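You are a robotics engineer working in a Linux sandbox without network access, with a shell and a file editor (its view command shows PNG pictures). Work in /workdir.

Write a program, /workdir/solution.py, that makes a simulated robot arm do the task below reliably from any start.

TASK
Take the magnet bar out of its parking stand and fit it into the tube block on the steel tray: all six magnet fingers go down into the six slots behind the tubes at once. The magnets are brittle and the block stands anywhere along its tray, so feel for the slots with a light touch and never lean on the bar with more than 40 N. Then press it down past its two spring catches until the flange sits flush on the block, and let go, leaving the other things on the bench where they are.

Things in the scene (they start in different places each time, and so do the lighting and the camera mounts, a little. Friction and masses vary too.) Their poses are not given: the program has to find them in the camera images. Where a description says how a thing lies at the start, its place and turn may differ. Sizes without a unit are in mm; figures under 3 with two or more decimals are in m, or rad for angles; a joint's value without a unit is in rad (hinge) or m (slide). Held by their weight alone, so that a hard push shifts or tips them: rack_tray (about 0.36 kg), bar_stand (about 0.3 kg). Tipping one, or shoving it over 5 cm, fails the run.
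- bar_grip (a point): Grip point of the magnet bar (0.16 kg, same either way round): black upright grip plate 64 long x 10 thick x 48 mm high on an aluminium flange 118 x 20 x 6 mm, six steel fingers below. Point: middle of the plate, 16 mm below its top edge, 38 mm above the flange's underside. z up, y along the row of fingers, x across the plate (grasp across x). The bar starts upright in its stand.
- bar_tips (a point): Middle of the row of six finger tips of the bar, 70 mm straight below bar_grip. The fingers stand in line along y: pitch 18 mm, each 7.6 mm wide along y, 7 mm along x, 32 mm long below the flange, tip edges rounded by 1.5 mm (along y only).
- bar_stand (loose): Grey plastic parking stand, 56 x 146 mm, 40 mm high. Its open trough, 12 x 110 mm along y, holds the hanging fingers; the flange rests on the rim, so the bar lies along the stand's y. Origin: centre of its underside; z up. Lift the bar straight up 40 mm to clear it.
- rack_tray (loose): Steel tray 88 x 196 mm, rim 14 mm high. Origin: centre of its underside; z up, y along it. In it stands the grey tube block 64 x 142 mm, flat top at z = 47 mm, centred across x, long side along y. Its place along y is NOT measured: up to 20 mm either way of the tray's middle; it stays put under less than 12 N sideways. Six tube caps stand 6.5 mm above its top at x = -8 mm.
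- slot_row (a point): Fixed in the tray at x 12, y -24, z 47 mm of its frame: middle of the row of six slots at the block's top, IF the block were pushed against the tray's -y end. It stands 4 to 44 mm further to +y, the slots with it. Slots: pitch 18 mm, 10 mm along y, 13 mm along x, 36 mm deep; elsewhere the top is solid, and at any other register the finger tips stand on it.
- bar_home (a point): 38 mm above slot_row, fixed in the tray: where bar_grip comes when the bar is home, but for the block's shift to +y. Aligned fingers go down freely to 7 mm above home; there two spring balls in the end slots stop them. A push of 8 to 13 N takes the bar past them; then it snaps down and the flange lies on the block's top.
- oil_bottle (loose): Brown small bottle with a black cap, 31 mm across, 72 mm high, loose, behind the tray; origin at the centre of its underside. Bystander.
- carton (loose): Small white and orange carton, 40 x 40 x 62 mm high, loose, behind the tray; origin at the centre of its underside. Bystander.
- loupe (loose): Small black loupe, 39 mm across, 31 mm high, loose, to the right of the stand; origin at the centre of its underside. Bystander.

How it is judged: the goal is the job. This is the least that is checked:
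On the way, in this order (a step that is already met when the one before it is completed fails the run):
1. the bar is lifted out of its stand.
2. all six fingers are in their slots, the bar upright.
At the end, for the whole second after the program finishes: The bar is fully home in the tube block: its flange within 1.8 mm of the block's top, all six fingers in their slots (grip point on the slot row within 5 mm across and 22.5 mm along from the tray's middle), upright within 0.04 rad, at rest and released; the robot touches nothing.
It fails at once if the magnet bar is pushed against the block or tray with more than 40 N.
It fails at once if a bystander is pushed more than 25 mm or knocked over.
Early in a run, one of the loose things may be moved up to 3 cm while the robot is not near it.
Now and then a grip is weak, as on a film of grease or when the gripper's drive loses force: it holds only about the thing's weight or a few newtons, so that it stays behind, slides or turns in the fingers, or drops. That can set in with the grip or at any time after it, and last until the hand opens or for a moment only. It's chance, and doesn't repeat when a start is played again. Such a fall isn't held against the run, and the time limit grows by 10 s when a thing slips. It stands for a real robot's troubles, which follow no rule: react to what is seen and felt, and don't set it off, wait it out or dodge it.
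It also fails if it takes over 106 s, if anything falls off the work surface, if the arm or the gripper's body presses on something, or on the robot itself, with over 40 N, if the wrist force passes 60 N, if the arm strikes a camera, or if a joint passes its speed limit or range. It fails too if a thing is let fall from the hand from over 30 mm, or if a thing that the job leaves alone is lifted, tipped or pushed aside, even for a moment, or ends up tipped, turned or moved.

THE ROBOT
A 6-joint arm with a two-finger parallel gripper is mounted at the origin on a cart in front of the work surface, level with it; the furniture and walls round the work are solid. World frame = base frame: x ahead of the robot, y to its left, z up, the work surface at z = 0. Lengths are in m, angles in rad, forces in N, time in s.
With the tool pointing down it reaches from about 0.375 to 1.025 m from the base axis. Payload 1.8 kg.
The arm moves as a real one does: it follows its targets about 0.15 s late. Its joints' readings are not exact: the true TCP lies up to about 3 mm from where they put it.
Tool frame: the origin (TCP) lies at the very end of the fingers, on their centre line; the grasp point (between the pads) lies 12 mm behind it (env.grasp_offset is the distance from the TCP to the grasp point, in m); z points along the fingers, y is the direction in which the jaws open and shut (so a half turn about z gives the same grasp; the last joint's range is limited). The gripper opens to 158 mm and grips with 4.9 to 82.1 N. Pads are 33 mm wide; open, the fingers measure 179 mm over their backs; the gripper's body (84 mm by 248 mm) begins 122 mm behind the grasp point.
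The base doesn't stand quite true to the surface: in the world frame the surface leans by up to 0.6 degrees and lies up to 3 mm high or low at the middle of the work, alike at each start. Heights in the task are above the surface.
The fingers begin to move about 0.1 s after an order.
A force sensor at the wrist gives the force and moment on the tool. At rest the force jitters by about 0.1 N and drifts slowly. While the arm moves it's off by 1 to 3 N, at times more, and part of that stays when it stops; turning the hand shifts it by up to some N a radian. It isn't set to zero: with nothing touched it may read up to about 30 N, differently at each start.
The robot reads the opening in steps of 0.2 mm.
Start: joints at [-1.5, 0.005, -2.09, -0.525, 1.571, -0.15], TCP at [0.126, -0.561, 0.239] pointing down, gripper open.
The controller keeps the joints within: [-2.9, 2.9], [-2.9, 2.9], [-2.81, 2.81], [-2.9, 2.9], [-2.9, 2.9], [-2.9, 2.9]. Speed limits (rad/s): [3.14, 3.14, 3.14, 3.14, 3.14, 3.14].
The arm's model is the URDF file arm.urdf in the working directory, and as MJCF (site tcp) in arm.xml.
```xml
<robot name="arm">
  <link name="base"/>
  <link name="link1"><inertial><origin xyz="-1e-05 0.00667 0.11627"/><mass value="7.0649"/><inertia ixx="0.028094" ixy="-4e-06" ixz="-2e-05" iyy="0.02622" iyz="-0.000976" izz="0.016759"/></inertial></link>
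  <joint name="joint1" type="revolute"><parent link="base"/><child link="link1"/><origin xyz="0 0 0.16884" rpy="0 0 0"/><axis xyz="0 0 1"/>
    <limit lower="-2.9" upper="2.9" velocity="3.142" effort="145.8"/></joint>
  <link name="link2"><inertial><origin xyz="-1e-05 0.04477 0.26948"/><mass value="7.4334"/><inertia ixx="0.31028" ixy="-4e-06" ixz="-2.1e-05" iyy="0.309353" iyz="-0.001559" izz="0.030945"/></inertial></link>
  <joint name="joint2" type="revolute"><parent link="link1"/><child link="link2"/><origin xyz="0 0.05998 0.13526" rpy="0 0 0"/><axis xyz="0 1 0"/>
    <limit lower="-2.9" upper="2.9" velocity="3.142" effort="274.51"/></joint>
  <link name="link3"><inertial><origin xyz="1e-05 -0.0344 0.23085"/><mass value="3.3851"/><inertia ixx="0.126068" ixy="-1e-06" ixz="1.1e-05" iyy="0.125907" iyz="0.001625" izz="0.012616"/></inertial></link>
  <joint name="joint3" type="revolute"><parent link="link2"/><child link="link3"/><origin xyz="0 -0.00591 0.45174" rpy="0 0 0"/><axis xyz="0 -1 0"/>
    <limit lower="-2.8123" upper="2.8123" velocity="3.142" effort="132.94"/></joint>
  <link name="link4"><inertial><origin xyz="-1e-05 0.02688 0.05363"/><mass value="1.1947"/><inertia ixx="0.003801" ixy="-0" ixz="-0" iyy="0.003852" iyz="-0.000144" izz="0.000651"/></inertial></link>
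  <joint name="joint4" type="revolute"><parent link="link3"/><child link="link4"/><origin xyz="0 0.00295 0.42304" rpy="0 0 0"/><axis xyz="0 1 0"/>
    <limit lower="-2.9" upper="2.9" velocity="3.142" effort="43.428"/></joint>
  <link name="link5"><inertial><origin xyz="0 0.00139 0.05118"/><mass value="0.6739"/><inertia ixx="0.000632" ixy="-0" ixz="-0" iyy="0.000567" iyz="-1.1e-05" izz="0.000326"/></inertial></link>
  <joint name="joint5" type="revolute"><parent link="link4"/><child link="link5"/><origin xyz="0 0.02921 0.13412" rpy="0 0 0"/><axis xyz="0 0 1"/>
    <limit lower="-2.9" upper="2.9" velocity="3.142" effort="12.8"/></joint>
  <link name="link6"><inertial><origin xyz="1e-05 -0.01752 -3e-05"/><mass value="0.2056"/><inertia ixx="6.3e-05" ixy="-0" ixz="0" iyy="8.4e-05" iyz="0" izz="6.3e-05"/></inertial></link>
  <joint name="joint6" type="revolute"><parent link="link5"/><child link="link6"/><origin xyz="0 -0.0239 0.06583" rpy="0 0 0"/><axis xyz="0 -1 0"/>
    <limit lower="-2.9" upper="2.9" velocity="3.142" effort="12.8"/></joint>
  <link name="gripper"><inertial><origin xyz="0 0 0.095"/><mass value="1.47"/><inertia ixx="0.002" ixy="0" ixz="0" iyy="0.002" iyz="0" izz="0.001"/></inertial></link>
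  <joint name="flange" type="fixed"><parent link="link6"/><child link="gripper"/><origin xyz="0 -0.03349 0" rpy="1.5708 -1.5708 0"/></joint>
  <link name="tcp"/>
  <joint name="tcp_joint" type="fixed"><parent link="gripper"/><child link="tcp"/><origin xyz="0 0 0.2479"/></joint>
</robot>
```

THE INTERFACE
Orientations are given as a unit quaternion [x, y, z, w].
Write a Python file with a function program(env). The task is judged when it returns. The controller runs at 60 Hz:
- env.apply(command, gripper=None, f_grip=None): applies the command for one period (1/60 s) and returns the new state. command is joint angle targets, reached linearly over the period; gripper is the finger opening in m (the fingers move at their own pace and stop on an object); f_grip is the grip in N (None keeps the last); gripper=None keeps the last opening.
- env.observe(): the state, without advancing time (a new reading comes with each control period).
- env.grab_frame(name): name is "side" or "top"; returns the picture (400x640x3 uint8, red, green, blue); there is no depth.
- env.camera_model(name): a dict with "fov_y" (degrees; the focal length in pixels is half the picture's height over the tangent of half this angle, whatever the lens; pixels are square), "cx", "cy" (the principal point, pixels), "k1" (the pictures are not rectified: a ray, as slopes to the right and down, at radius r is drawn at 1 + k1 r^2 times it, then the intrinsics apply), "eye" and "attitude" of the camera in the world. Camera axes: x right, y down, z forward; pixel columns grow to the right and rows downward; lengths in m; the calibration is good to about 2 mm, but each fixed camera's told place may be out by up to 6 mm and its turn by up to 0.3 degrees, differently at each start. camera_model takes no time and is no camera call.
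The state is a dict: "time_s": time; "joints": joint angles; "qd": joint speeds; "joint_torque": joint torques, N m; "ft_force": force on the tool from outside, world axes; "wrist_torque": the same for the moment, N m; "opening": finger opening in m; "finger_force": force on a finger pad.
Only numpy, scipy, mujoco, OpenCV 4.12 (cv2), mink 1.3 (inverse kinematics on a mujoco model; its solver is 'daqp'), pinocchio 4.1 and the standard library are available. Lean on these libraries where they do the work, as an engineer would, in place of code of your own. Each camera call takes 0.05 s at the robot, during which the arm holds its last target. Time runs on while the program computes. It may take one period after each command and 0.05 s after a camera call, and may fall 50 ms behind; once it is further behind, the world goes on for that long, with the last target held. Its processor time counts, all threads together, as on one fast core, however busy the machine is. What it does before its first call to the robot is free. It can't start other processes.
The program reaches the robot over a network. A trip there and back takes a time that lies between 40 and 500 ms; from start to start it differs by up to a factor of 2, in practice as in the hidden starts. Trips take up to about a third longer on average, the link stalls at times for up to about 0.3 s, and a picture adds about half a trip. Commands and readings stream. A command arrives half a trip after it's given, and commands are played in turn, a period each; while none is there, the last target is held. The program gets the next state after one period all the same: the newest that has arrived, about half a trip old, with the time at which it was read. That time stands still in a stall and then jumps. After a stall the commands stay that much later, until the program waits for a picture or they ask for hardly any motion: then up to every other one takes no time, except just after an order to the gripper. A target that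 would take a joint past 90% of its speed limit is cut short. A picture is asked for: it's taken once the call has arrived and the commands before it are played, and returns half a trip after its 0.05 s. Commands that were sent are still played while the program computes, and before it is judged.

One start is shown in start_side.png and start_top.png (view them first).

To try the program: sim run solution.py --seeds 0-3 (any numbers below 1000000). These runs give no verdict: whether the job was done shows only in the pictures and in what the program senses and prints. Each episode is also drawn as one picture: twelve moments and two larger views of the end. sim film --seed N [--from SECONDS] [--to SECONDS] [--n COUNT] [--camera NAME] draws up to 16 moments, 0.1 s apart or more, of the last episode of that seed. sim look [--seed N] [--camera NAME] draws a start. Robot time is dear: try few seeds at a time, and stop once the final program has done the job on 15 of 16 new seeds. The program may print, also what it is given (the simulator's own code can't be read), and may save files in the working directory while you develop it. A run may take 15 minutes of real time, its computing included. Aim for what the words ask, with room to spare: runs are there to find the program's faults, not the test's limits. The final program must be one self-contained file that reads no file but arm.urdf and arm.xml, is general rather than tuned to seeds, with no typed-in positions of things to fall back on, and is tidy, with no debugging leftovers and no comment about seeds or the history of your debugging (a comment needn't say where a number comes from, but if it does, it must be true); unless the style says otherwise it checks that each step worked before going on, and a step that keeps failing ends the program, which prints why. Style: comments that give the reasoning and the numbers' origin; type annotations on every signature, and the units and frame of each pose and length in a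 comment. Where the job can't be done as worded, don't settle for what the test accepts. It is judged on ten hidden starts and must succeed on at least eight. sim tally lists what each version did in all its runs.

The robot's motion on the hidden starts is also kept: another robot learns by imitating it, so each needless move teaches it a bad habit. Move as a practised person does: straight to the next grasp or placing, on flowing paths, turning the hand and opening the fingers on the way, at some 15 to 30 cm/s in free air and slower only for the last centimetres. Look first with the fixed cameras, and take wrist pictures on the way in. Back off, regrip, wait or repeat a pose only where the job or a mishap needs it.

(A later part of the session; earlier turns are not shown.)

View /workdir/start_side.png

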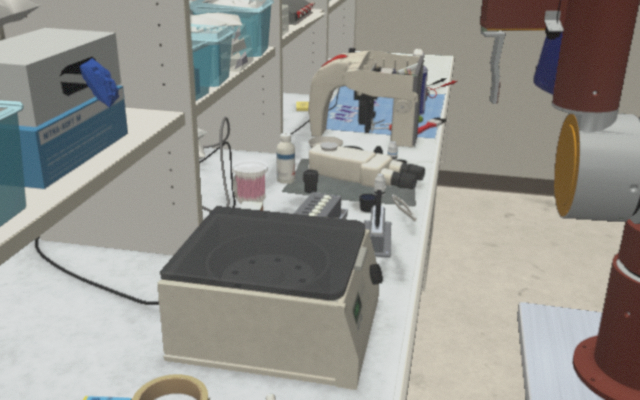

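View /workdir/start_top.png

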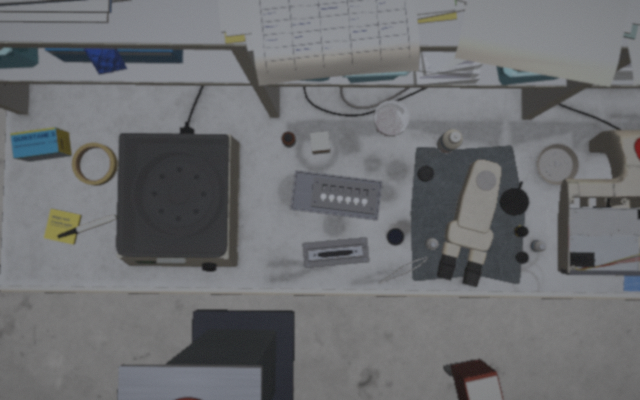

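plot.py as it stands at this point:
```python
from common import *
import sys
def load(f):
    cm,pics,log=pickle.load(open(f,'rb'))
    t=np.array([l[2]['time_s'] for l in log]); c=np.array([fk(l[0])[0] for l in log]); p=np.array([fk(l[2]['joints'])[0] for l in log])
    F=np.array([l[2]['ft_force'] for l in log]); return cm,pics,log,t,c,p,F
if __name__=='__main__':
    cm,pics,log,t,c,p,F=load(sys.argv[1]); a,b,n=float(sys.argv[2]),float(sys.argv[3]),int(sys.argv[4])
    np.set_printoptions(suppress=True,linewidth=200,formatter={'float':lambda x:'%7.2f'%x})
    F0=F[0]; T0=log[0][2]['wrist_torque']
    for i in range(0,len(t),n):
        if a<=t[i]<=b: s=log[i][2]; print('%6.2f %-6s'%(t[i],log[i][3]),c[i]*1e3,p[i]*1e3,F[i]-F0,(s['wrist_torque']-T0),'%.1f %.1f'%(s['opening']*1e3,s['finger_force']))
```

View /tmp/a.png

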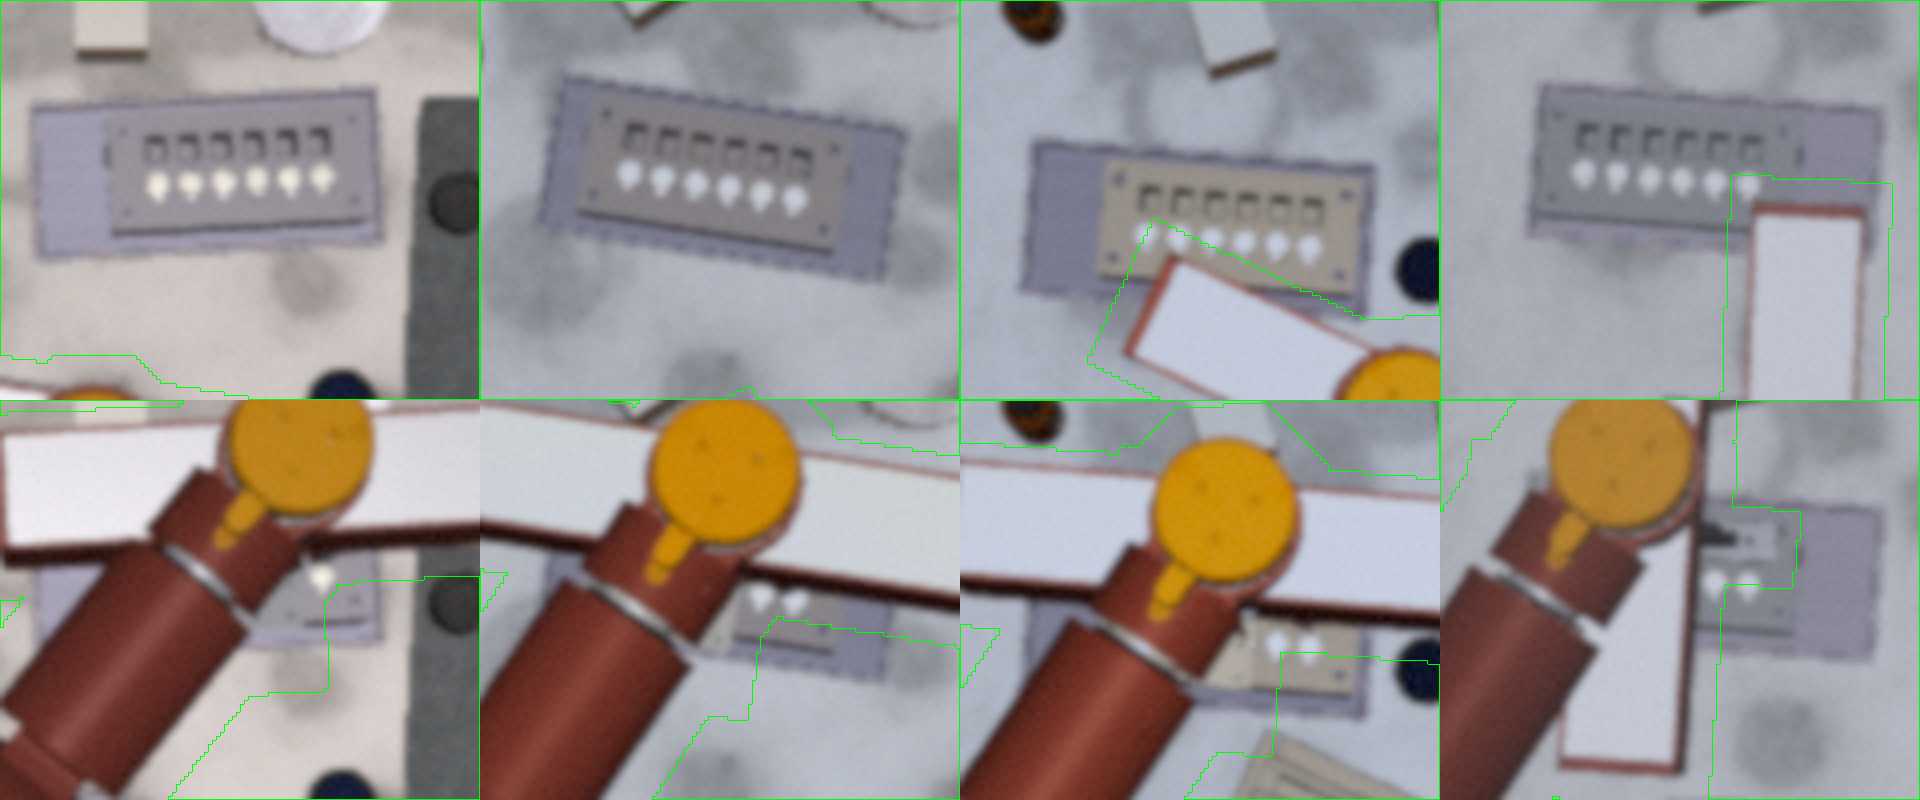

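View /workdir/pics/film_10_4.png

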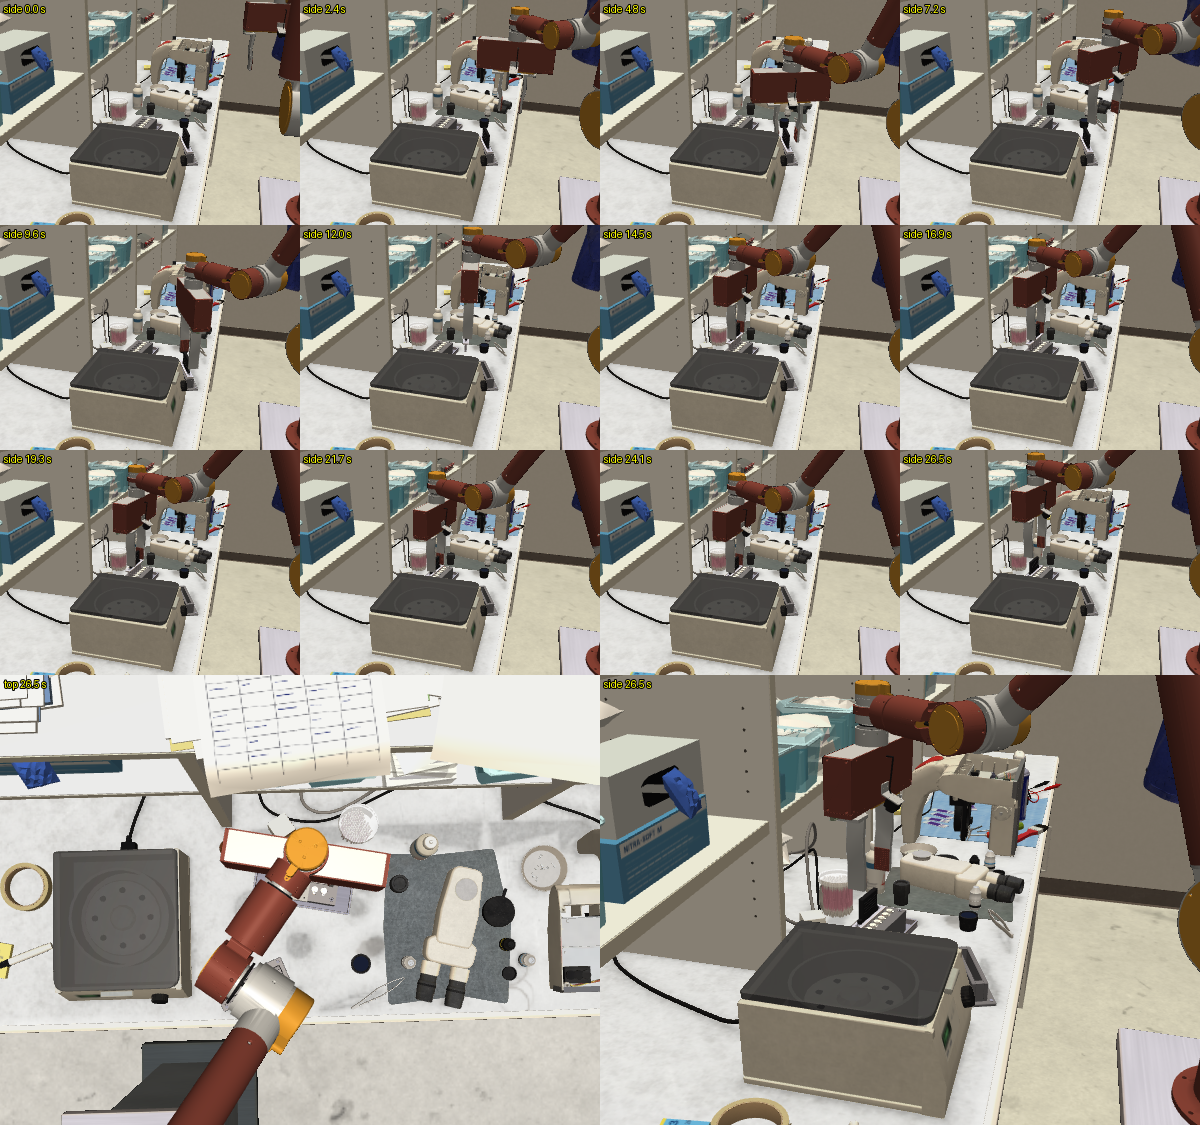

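```bash
cd /workdir; python plot.py data/run_1799214406775480087.pkl 9.5 25.5 10 | cut -c1-170; python plot.py data/run_1799214424610218890.pkl 16 21.5 12
```

```text
  9.54 grasp  [ 390.00 -224.37   54.81] [ 389.90 -225.24   94.24] [   4.86   -0.13    1.18] [   0.21   -0.16   -0.31] 114.0 0.0
  9.72 grasp  [ 390.13 -224.49   54.90] [ 389.90 -224.77   66.29] [   4.12   -0.30    0.12] [   0.11   -0.13   -0.30] 114.0 0.0
  9.88 grasp  [ 390.19 -224.55   54.95] [ 390.57 -225.28   56.95] [   3.63   -0.80   -0.21] [   0.12   -0.13   -0.31] 114.0 0.0
 10.59 carry  [ 390.80 -225.08   57.04] [ 390.83 -225.14   55.64] [   2.74   -0.61    5.52] [   0.41    0.31   -0.27] 63.6 40.0
 10.72 carry  [ 391.95 -226.08   61.45] [ 390.86 -225.13   55.63] [   2.53   -0.51    6.36] [   0.47    0.37   -0.29] 63.6 40.0
 10.93 carry  [ 391.11 -225.34   73.15] [ 390.86 -225.13   55.63] [   2.70   -0.43    6.20] [   0.47    0.36   -0.27] 63.6 40.0
 11.11 carry  [ 391.18 -225.22   95.51] [ 388.79 -222.96   56.10] [   4.12   -0.46   -2.46] [   0.16   -0.25   -0.26] 63.6 40.0
 11.27 carry  [ 397.46 -228.24  126.71] [ 388.93 -223.32   66.28] [   4.27   -0.51   -1.67] [   0.12   -0.15   -0.30] 63.6 40.0
 11.43 carry  [ 427.57 -242.94  141.50] [ 388.86 -223.20   85.39] [   3.73    0.14   -3.17] [   0.16   -0.11   -0.30] 63.6 40.0
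 11.58 carry  [ 466.47 -262.25  146.64] [ 391.74 -224.41  110.55] [   2.74    0.41   -3.57] [   0.23    0.05   -0.30] 63.6 40.0
 11.78 carry  [ 506.31 -281.97  148.23] [ 418.13 -237.88  138.49] [   2.85   -0.05   -1.26] [   0.16    0.10   -0.29] 63.6 40.0
 11.93 carry  [ 543.60 -300.43  147.52] [ 452.79 -255.03  146.59] [   3.08   -0.92    0.61] [   0.20   -0.12   -0.29] 63.6 40.0
 12.10 carry  [ 575.23 -316.07  144.40] [ 491.77 -274.45  148.74] [   3.24   -1.58   -0.89] [   0.13   -0.11   -0.26] 63.6 40.0
 12.28 carry  [ 596.75 -327.00  132.85] [ 531.58 -294.15  148.13] [   4.16    0.65   -1.44] [   0.09   -0.15   -0.25] 63.6 40.0
 12.42 carry  [ 596.47 -326.25  113.00] [ 555.98 -306.31  146.21] [   1.34   -1.69   -1.50] [   0.11    0.01   -0.24] 64.0 12.0
 12.57 carry  [ 597.24 -326.79  105.76] [ 581.88 -319.19  141.79] [   4.19   -1.68   -0.68] [  -0.00   -0.25   -0.23] 64.0 12.0
 12.75 carry  [ 597.60 -327.06  104.60] [ 591.28 -322.95  120.84] [   0.99   -0.59   -2.20] [   0.08   -0.09   -0.23] 64.0 12.0
 12.94 grasp  [ 597.78 -327.19  104.80] [ 596.00 -326.03  108.71] [   2.60   -1.94   -1.69] [   0.03   -0.14   -0.22] 64.0 12.0
 13.56 grasp  [ 597.88 -327.26  104.90] [ 597.41 -326.94  104.56] [   2.75   -0.96   -1.56] [   0.07   -0.09   -0.21] 64.0 12.0
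 13.71 try_sl [ 595.13 -331.40  104.34] [ 597.38 -326.96  104.48] [   2.68   -0.84   -1.41] [   0.09   -0.10   -0.23] 64.0 12.0
 13.88 try_sl [ 598.08 -333.27  103.98] [ 597.70 -327.17  104.72] [   2.73   -0.92   -1.63] [   0.09   -0.10   -0.22] 63.6 40.0
 14.05 try_sl [ 598.56 -334.17   99.36] [ 598.32 -327.59  105.05] [   2.67   -0.81   -1.53] [   0.09   -0.08   -0.22] 63.6 40.0
 14.20 try_sl [ 597.16 -332.67   94.90] [ 599.26 -328.82  104.38] [   2.75   -1.14   -1.27] [   0.12   -0.12   -0.22] 63.6 40.0
 14.39 try_sl [ 598.23 -333.10   95.57] [ 599.25 -332.44  100.50] [   2.95   -1.37   -1.31] [   0.07   -0.11   -0.22] 63.6 40.0
 14.53 try_sl [ 598.76 -333.31   95.94] [ 598.95 -333.47   97.24] [   2.79   -1.25   -1.27] [   0.09   -0.09   -0.21] 63.6 40.0
 14.71 try_sl [ 599.03 -333.42   95.55] [ 599.35 -334.02   96.76] [   2.63   -0.94   -1.61] [   0.08   -0.10   -0.22] 63.6 40.0
 14.89 try_sl [ 599.17 -333.47   95.05] [ 599.46 -334.11   96.86] [   2.80   -1.20   -1.69] [   0.09   -0.09   -0.22] 63.6 40.0
 15.05 try_sl [ 599.23 -333.50   94.77] [ 599.10 -333.80   95.98] [   2.85   -1.39   -1.76] [   0.08   -0.10   -0.23] 63.6 40.0
 15.22 try_sl [ 599.27 -333.51   94.16] [ 599.01 -333.73   95.16] [   2.76   -1.27   -1.62] [   0.08   -0.10   -0.21] 63.6 40.0
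 15.38 try_sl [ 599.28 -333.52   93.51] [ 599.14 -333.83   94.88] [   3.00   -1.17   -1.45] [   0.08   -0.11   -0.21] 63.6 40.0
 15.56 try_sl [ 599.29 -333.52   92.90] [ 599.43 -334.06   94.63] [   2.73   -1.30   -1.08] [   0.08   -0.08   -0.21] 63.6 40.0
 15.72 try_sl [ 599.30 -333.52   92.77] [ 599.68 -334.22   94.57] [   2.01   -0.87    1.98] [   0.21    0.10   -0.22] 63.6 40.0
 15.89 try_sl [ 599.31 -333.53   92.82] [ 600.12 -334.48   94.51] [   1.49   -0.53    5.15] [   0.40    0.27   -0.22] 63.6 40.0
 15.98 try_sl [ 599.42 -333.63   93.51] [ 600.27 -334.56   94.49] [   1.08   -0.22    6.48] [   0.47    0.36   -0.21] 63.6 40.0
 16.23 try_sl [ 602.33 -332.63   98.78] [ 600.36 -334.62   94.49] [   0.92    0.11    6.91] [   0.52    0.40   -0.20] 63.6 40.0
 16.39 try_sl [ 600.27 -328.21   95.21] [ 600.36 -334.62   94.49] [   0.96   -0.03    6.85] [   0.51    0.41   -0.22] 63.6 40.0
 16.54 try_sl [ 599.81 -329.54   95.26] [ 600.36 -334.63   94.49] [   0.95   -0.09    6.75] [   0.51    0.41   -0.21] 63.6 40.0
 16.71 try_sl [ 599.77 -330.44   96.44] [ 599.47 -333.32   94.59] [   2.41   -1.68    0.23] [  -0.02   -0.02   -0.22] 63.6 40.0
 16.88 try_sl [ 599.64 -330.68   95.86] [ 599.77 -332.55   94.55] [   2.48   -2.17    2.37] [  -0.21   -0.09   -0.23] 63.6 40.0
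 17.04 try_sl [ 599.64 -330.93   95.77] [ 598.76 -330.21   94.34] [   3.12   -0.47   -1.02] [   0.13   -0.12   -0.22] 63.6 40.0
 17.21 try_sl [ 599.67 -330.99   95.26] [ 598.65 -330.01   94.55] [   2.63   -1.23   -1.40] [   0.06   -0.11   -0.22] 63.6 40.0
 17.39 try_sl [ 599.69 -331.02   94.67] [ 598.70 -330.04   94.75] [   2.70   -1.13   -1.45] [   0.07   -0.11   -0.23] 63.6 40.0
 17.51 try_sl [ 599.70 -331.03   94.04] [ 598.64 -329.94   94.64] [   2.71   -1.02   -1.52] [   0.08   -0.10   -0.22] 63.6 40.0
 17.72 try_sl [ 599.70 -331.04   93.40] [ 598.64 -329.95   94.65] [   2.81   -0.97   -1.55] [   0.08   -0.09   -0.22] 63.6 40.0
 17.85 try_sl [ 599.70 -331.05   92.91] [ 599.07 -330.24   94.96] [   2.63   -1.07   -1.50] [   0.11   -0.10   -0.21] 63.8 15.7
 18.03 try_sl [ 599.70 -331.05   92.88] [ 600.23 -330.58   95.75] [   2.44   -0.33   -0.92] [   0.31   -0.07   -0.21] 63.8 14.8
 18.22 try_sl [ 599.71 -331.04   92.88] [ 600.77 -330.18   94.46] [   3.41   -0.23   -1.51] [   0.49   -0.22   -0.22] 63.8 14.8
 18.36 try_sl [ 599.71 -331.03   92.39] [ 600.16 -330.08   93.05] [   2.93   -0.25   -1.84] [   0.45   -0.10   -0.22] 63.6 40.0
 18.56 try_sl [ 599.71 -331.04   91.73] [ 600.27 -330.10   92.85] [   2.54    0.05   -1.59] [   0.49   -0.09   -0.22] 63.6 40.0
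 18.71 try_sl [ 599.78 -330.89   91.08] [ 600.44 -330.14   92.67] [   2.97    0.53   -1.35] [   0.67   -0.14   -0.22] 63.6 40.0
 18.87 try_sl [ 599.80 -330.80   90.66] [ 600.59 -330.17   92.30] [   2.86    0.96   -1.00] [   0.83   -0.16   -0.21] 63.6 40.0
 19.06 press  [ 599.76 -330.80   90.00] [ 600.68 -330.50   91.80] [   3.04    1.21   -1.20] [   0.86   -0.21   -0.22] 63.6 40.0
 19.23 press  [ 599.76 -330.71   88.11] [ 600.63 -330.70   91.36] [   3.15    1.06   -1.03] [   0.79   -0.29   -0.22] 63.6 40.0
 19.36 press  [ 599.79 -330.61   86.44] [ 600.20 -330.61   90.56] [   3.03    1.06   -1.05] [   0.76   -0.27   -0.22] 63.6 40.0
 19.55 press  [ 599.81 -330.51   85.08] [ 599.93 -330.55   88.54] [   3.12    1.04   -1.20] [   0.73   -0.24   -0.21] 63.6 40.0
 19.72 press  [ 599.82 -330.41   83.43] [ 599.74 -330.50   86.64] [   2.73    0.71   -1.27] [   0.70   -0.23   -0.22] 63.6 40.0
 19.88 press  [ 599.83 -330.30   81.73] [ 599.83 -330.52   85.76] [   3.05    0.93   -1.04] [   0.74   -0.18   -0.22] 63.6 40.0
 20.06 press  [ 599.85 -330.19   80.55] [ 599.80 -330.51   83.99] [   3.32    0.65   -1.11] [   0.72   -0.23   -0.22] 63.6 40.0
 20.23 press  [ 599.88 -330.08   78.73] [ 599.77 -330.50   82.46] [   3.53    0.97   -1.10] [   0.71   -0.22   -0.22] 63.6 40.0
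 20.33 press  [ 599.92 -329.96   77.43] [ 599.69 -330.48   81.52] [   3.04    0.79   -0.96] [   0.69   -0.23   -0.22] 63.6 40.0
 20.56 press  [ 599.94 -329.86   76.06] [ 599.74 -330.48   79.60] [   3.20    0.68   -1.06] [   0.69   -0.23   -0.23] 63.6 40.0
 20.69 press  [ 599.97 -329.77   74.30] [ 599.61 -330.45   78.22] [   3.13    0.68   -1.13] [   0.68   -0.21   -0.21] 63.6 40.0
 20.88 press  [ 599.98 -329.68   72.99] [ 599.66 -330.46   76.89] [   2.82    0.90   -0.94] [   0.69   -0.19   -0.22] 63.6 40.0
 21.06 press  [ 599.98 -329.59   71.54] [ 599.63 -330.45   75.10] [   2.88    0.89   -1.19] [   0.68   -0.21   -0.21] 63.6 40.0
 21.22 press  [ 599.98 -329.46   69.85] [ 599.85 -330.48   74.00] [   2.35    1.59    0.92] [   0.83   -0.03   -0.23] 63.6 40.0
 21.39 press  [ 599.94 -329.23   69.22] [ 600.69 -330.65   73.49] [   2.22    2.55    3.95] [   1.02    0.01   -0.25] 63.6 40.0
 21.53 press  [ 599.94 -328.91   68.36] [ 600.85 -330.46   71.93] [   3.50    1.16    2.15] [   0.74   -0.52   -0.18] 63.6 40.0
 21.73 press  [ 600.00 -328.75   66.48] [ 598.83 -330.06   68.66] [   3.76   -0.50   -2.20] [   0.33   -0.58   -0.21] 63.6 40.0
 21.86 press  [ 600.03 -328.73   64.48] [ 597.28 -329.63   66.81] [   3.53   -1.04   -5.43] [   0.06   -0.44   -0.22] 63.6 40.0
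 22.05 press  [ 600.03 -328.73   62.51] [ 598.18 -329.58   66.43] [   2.08   -0.32   -3.05] [   0.13    0.14   -0.24] 63.6 40.0
 22.21 press  [ 600.03 -328.73   61.76] [ 599.95 -329.83   66.24] [   1.95   -0.57   -0.79] [   0.06    0.22   -0.25] 63.6 40.0
 22.38 press  [ 600.02 -328.72   61.65] [ 601.79 -330.21   66.04] [   1.55    0.33    5.11] [   0.18    0.36   -0.29] 63.6 40.0
 22.54 press  [ 600.01 -328.68   61.86] [ 602.76 -330.51   65.91] [  -1.60    2.44   11.19] [   0.67    1.08   -0.31] 63.6 40.0
 22.71 press  [ 600.41 -328.89   64.30] [ 603.02 -330.69   65.89] [  -2.40    2.52   13.14] [   0.86    1.29   -0.31] 63.6 40.0
 22.88 press  [ 599.66 -328.25   62.84] [ 603.10 -330.75   65.88] [  -1.90    2.06   12.96] [   0.79    1.15   -0.28] 63.6 40.0
 23.04 press  [ 599.11 -327.79   62.11] [ 603.06 -330.74   65.87] [  -1.34    1.73   12.86] [   0.64    0.96   -0.29] 63.6 40.0
 23.23 press  [ 598.67 -327.45   61.73] [ 603.03 -330.72   65.85] [  -0.84    1.12   13.24] [   0.56    0.80   -0.27] 63.6 40.0
 23.37 press  [ 598.12 -327.50   61.53] [ 602.99 -330.71   65.84] [  -0.70    0.62   13.47] [   0.49    0.69   -0.27] 63.6 40.0
 23.55 press  [ 597.58 -327.73   61.42] [ 602.96 -330.69   65.82] [  -0.02    0.33   13.91] [   0.39    0.53   -0.29] 63.6 40.0
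 23.73 press  [ 597.20 -327.86   61.36] [ 602.93 -330.68   65.81] [   0.42   -0.26   14.30] [   0.33    0.39   -0.30] 63.6 40.0
 23.88 let_go [ 598.90 -328.71   62.55] [ 602.90 -330.67   65.80] [   0.79   -0.53   14.61] [   0.23    0.27   -0.28] 63.6 40.0
 24.05 let_go [ 600.46 -329.09   61.79] [ 602.88 -330.67   65.80] [   1.08   -0.76   14.67] [   0.18    0.17   -0.28] 63.6 40.0
 24.23 let_go [ 602.82 -330.49   64.69] [ 598.51 -326.91   59.98] [   1.19    0.69   -3.55] [   0.24    0.07   -0.22] 82.2 0.0
 24.39 let_go [ 603.82 -331.27   70.62] [ 599.54 -327.66   61.34] [   2.54   -0.66   -1.04] [   0.10   -0.11   -0.22] 93.6 0.0
 24.52 let_go [ 603.33 -330.95   91.23] [ 600.91 -328.89   62.54] [   2.30   -1.28   -0.05] [   0.07   -0.11   -0.22] 93.9 0.0
 24.67 let_go [ 603.10 -330.79  120.45] [ 602.62 -330.14   64.11] [   2.57   -0.73   -0.32] [   0.07   -0.11   -0.22] 94.1 0.0
 24.89 let_go [ 603.00 -330.73  130.33] [ 601.52 -329.34   78.40] [   2.42   -1.74   -1.41] [   0.08   -0.08   -0.22] 94.1 0.0
 16.02 try_sl [ 619.17 -401.40   92.63] [ 620.10 -402.25   94.44] [  -1.91    0.35    3.41] [   0.44    0.26   -0.04] 63.6 40.0
 16.22 try_sl [ 619.24 -401.40   92.93] [ 620.23 -402.29   94.39] [  -2.49    0.98    6.37] [   0.63    0.43   -0.03] 63.6 40.0
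 16.40 press  [ 619.14 -401.31   90.66] [ 620.23 -402.33   94.38] [  -1.37    0.16    3.44] [   0.25    0.05   -0.05] 64.0 4.1
 16.62 press  [ 619.14 -401.32   89.67] [ 620.87 -402.49   94.14] [  -1.91    1.60    8.00] [   0.51    0.19   -0.08] 64.0 5.0
 16.81 press  [ 619.53 -400.57   89.30] [ 621.91 -402.59   93.43] [  -1.46    2.05    9.03] [   0.66   -0.01   -0.08] 64.0 5.0
 17.01 press  [ 620.18 -399.36   88.59] [ 621.95 -402.60   93.05] [  -1.65    2.31    9.94] [   0.74    0.04   -0.07] 64.0 5.0
 17.21 press  [ 620.35 -398.84   88.27] [ 621.87 -402.61   92.42] [  -1.02    1.99    9.29] [   0.66   -0.02   -0.08] 64.0 5.0
 17.39 press  [ 619.66 -399.77   87.58] [ 621.79 -402.61   92.05] [  -1.30    2.06    9.36] [   0.63   -0.00   -0.07] 64.0 5.0
 17.60 press  [ 619.35 -400.06   87.33] [ 621.67 -402.61   91.43] [  -1.16    2.11    9.26] [   0.58   -0.02   -0.07] 64.0 5.0
 17.81 press  [ 619.23 -400.11   86.61] [ 621.63 -402.62   91.12] [  -1.34    2.08    9.63] [   0.60    0.03   -0.07] 64.0 5.0
 18.02 press  [ 619.17 -400.03   86.34] [ 621.52 -402.62   90.49] [  -1.27    1.46    9.47] [   0.53   -0.01   -0.08] 64.0 5.0
 18.21 press  [ 619.16 -399.96   85.73] [ 621.50 -402.63   90.20] [  -1.15    1.70    9.91] [   0.56    0.05   -0.07] 64.0 5.0
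 18.41 press  [ 619.16 -399.85   85.46] [ 621.38 -402.64   89.56] [  -1.16    1.35    9.53] [   0.47   -0.02   -0.09] 64.0 5.0
 18.62 press  [ 619.17 -399.77   84.85] [ 621.41 -402.65   89.35] [  -1.18    1.60   10.00] [   0.55    0.07   -0.07] 64.0 5.0
 18.80 press  [ 619.19 -399.68   84.55] [ 621.31 -402.65   88.74] [  -1.16    1.36    9.33] [   0.45    0.01   -0.07] 64.0 5.0
 19.02 press  [ 619.20 -399.60   84.01] [ 621.36 -402.67   88.50] [  -1.35    1.67    9.96] [   0.52    0.08   -0.07] 64.0 5.0
 19.18 press  [ 619.21 -399.52   83.72] [ 621.26 -402.67   87.95] [  -1.29    0.96    9.33] [   0.43   -0.00   -0.07] 64.0 5.0
 19.40 press  [ 619.21 -399.47   83.20] [ 621.29 -402.68   87.70] [  -1.35    1.16    9.80] [   0.48    0.08   -0.06] 64.0 5.0
 19.61 press  [ 619.22 -399.43   82.91] [ 621.22 -402.70   87.12] [  -1.23    1.07    9.49] [   0.39   -0.00   -0.07] 64.0 5.0
 19.81 press  [ 619.23 -399.40   82.41] [ 621.25 -402.71   86.89] [  -1.19    1.10   10.11] [   0.45    0.08   -0.08] 64.0 5.0
 20.00 press  [ 619.22 -399.33   82.33] [ 621.42 -402.71   86.76] [  -2.35    2.13   12.08] [   0.75    0.34   -0.05] 64.0 6.3
 20.21 press  [ 619.49 -399.42   83.90] [ 621.50 -402.72   86.74] [  -2.72    2.38   12.79] [   0.91    0.48   -0.03] 64.0 6.8
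 20.41 press  [ 619.43 -399.22   84.24] [ 621.49 -402.72   86.74] [  -2.73    2.45   13.12] [   0.91    0.47   -0.04] 64.0 6.8
 20.62 press  [ 619.02 -398.76   83.10] [ 621.47 -402.72   86.72] [  -2.62    2.27   13.47] [   0.88    0.44   -0.05] 64.0 7.0
 20.82 try_sl [ 618.29 -398.07   82.37] [ 621.44 -402.73   86.72] [  -2.52    2.13   14.16] [   0.86    0.42   -0.03] 64.0 7.3
 20.99 try_sl [ 620.59 -398.78   87.66] [ 621.42 -402.76   86.73] [  -2.40    1.84   14.15] [   0.78    0.35   -0.03] 63.6 40.4
 21.22 try_sl [ 623.60 -397.17   86.12] [ 621.42 -402.77   86.72] [  -2.19    1.73   14.21] [   0.78    0.35   -0.02] 63.6 40.4
 21.42 try_sl [ 623.37 -396.95   86.99] [ 621.35 -402.73   86.80] [  -0.61   -0.76    9.13] [  -0.10   -0.13   -0.00] 63.6 40.1
```

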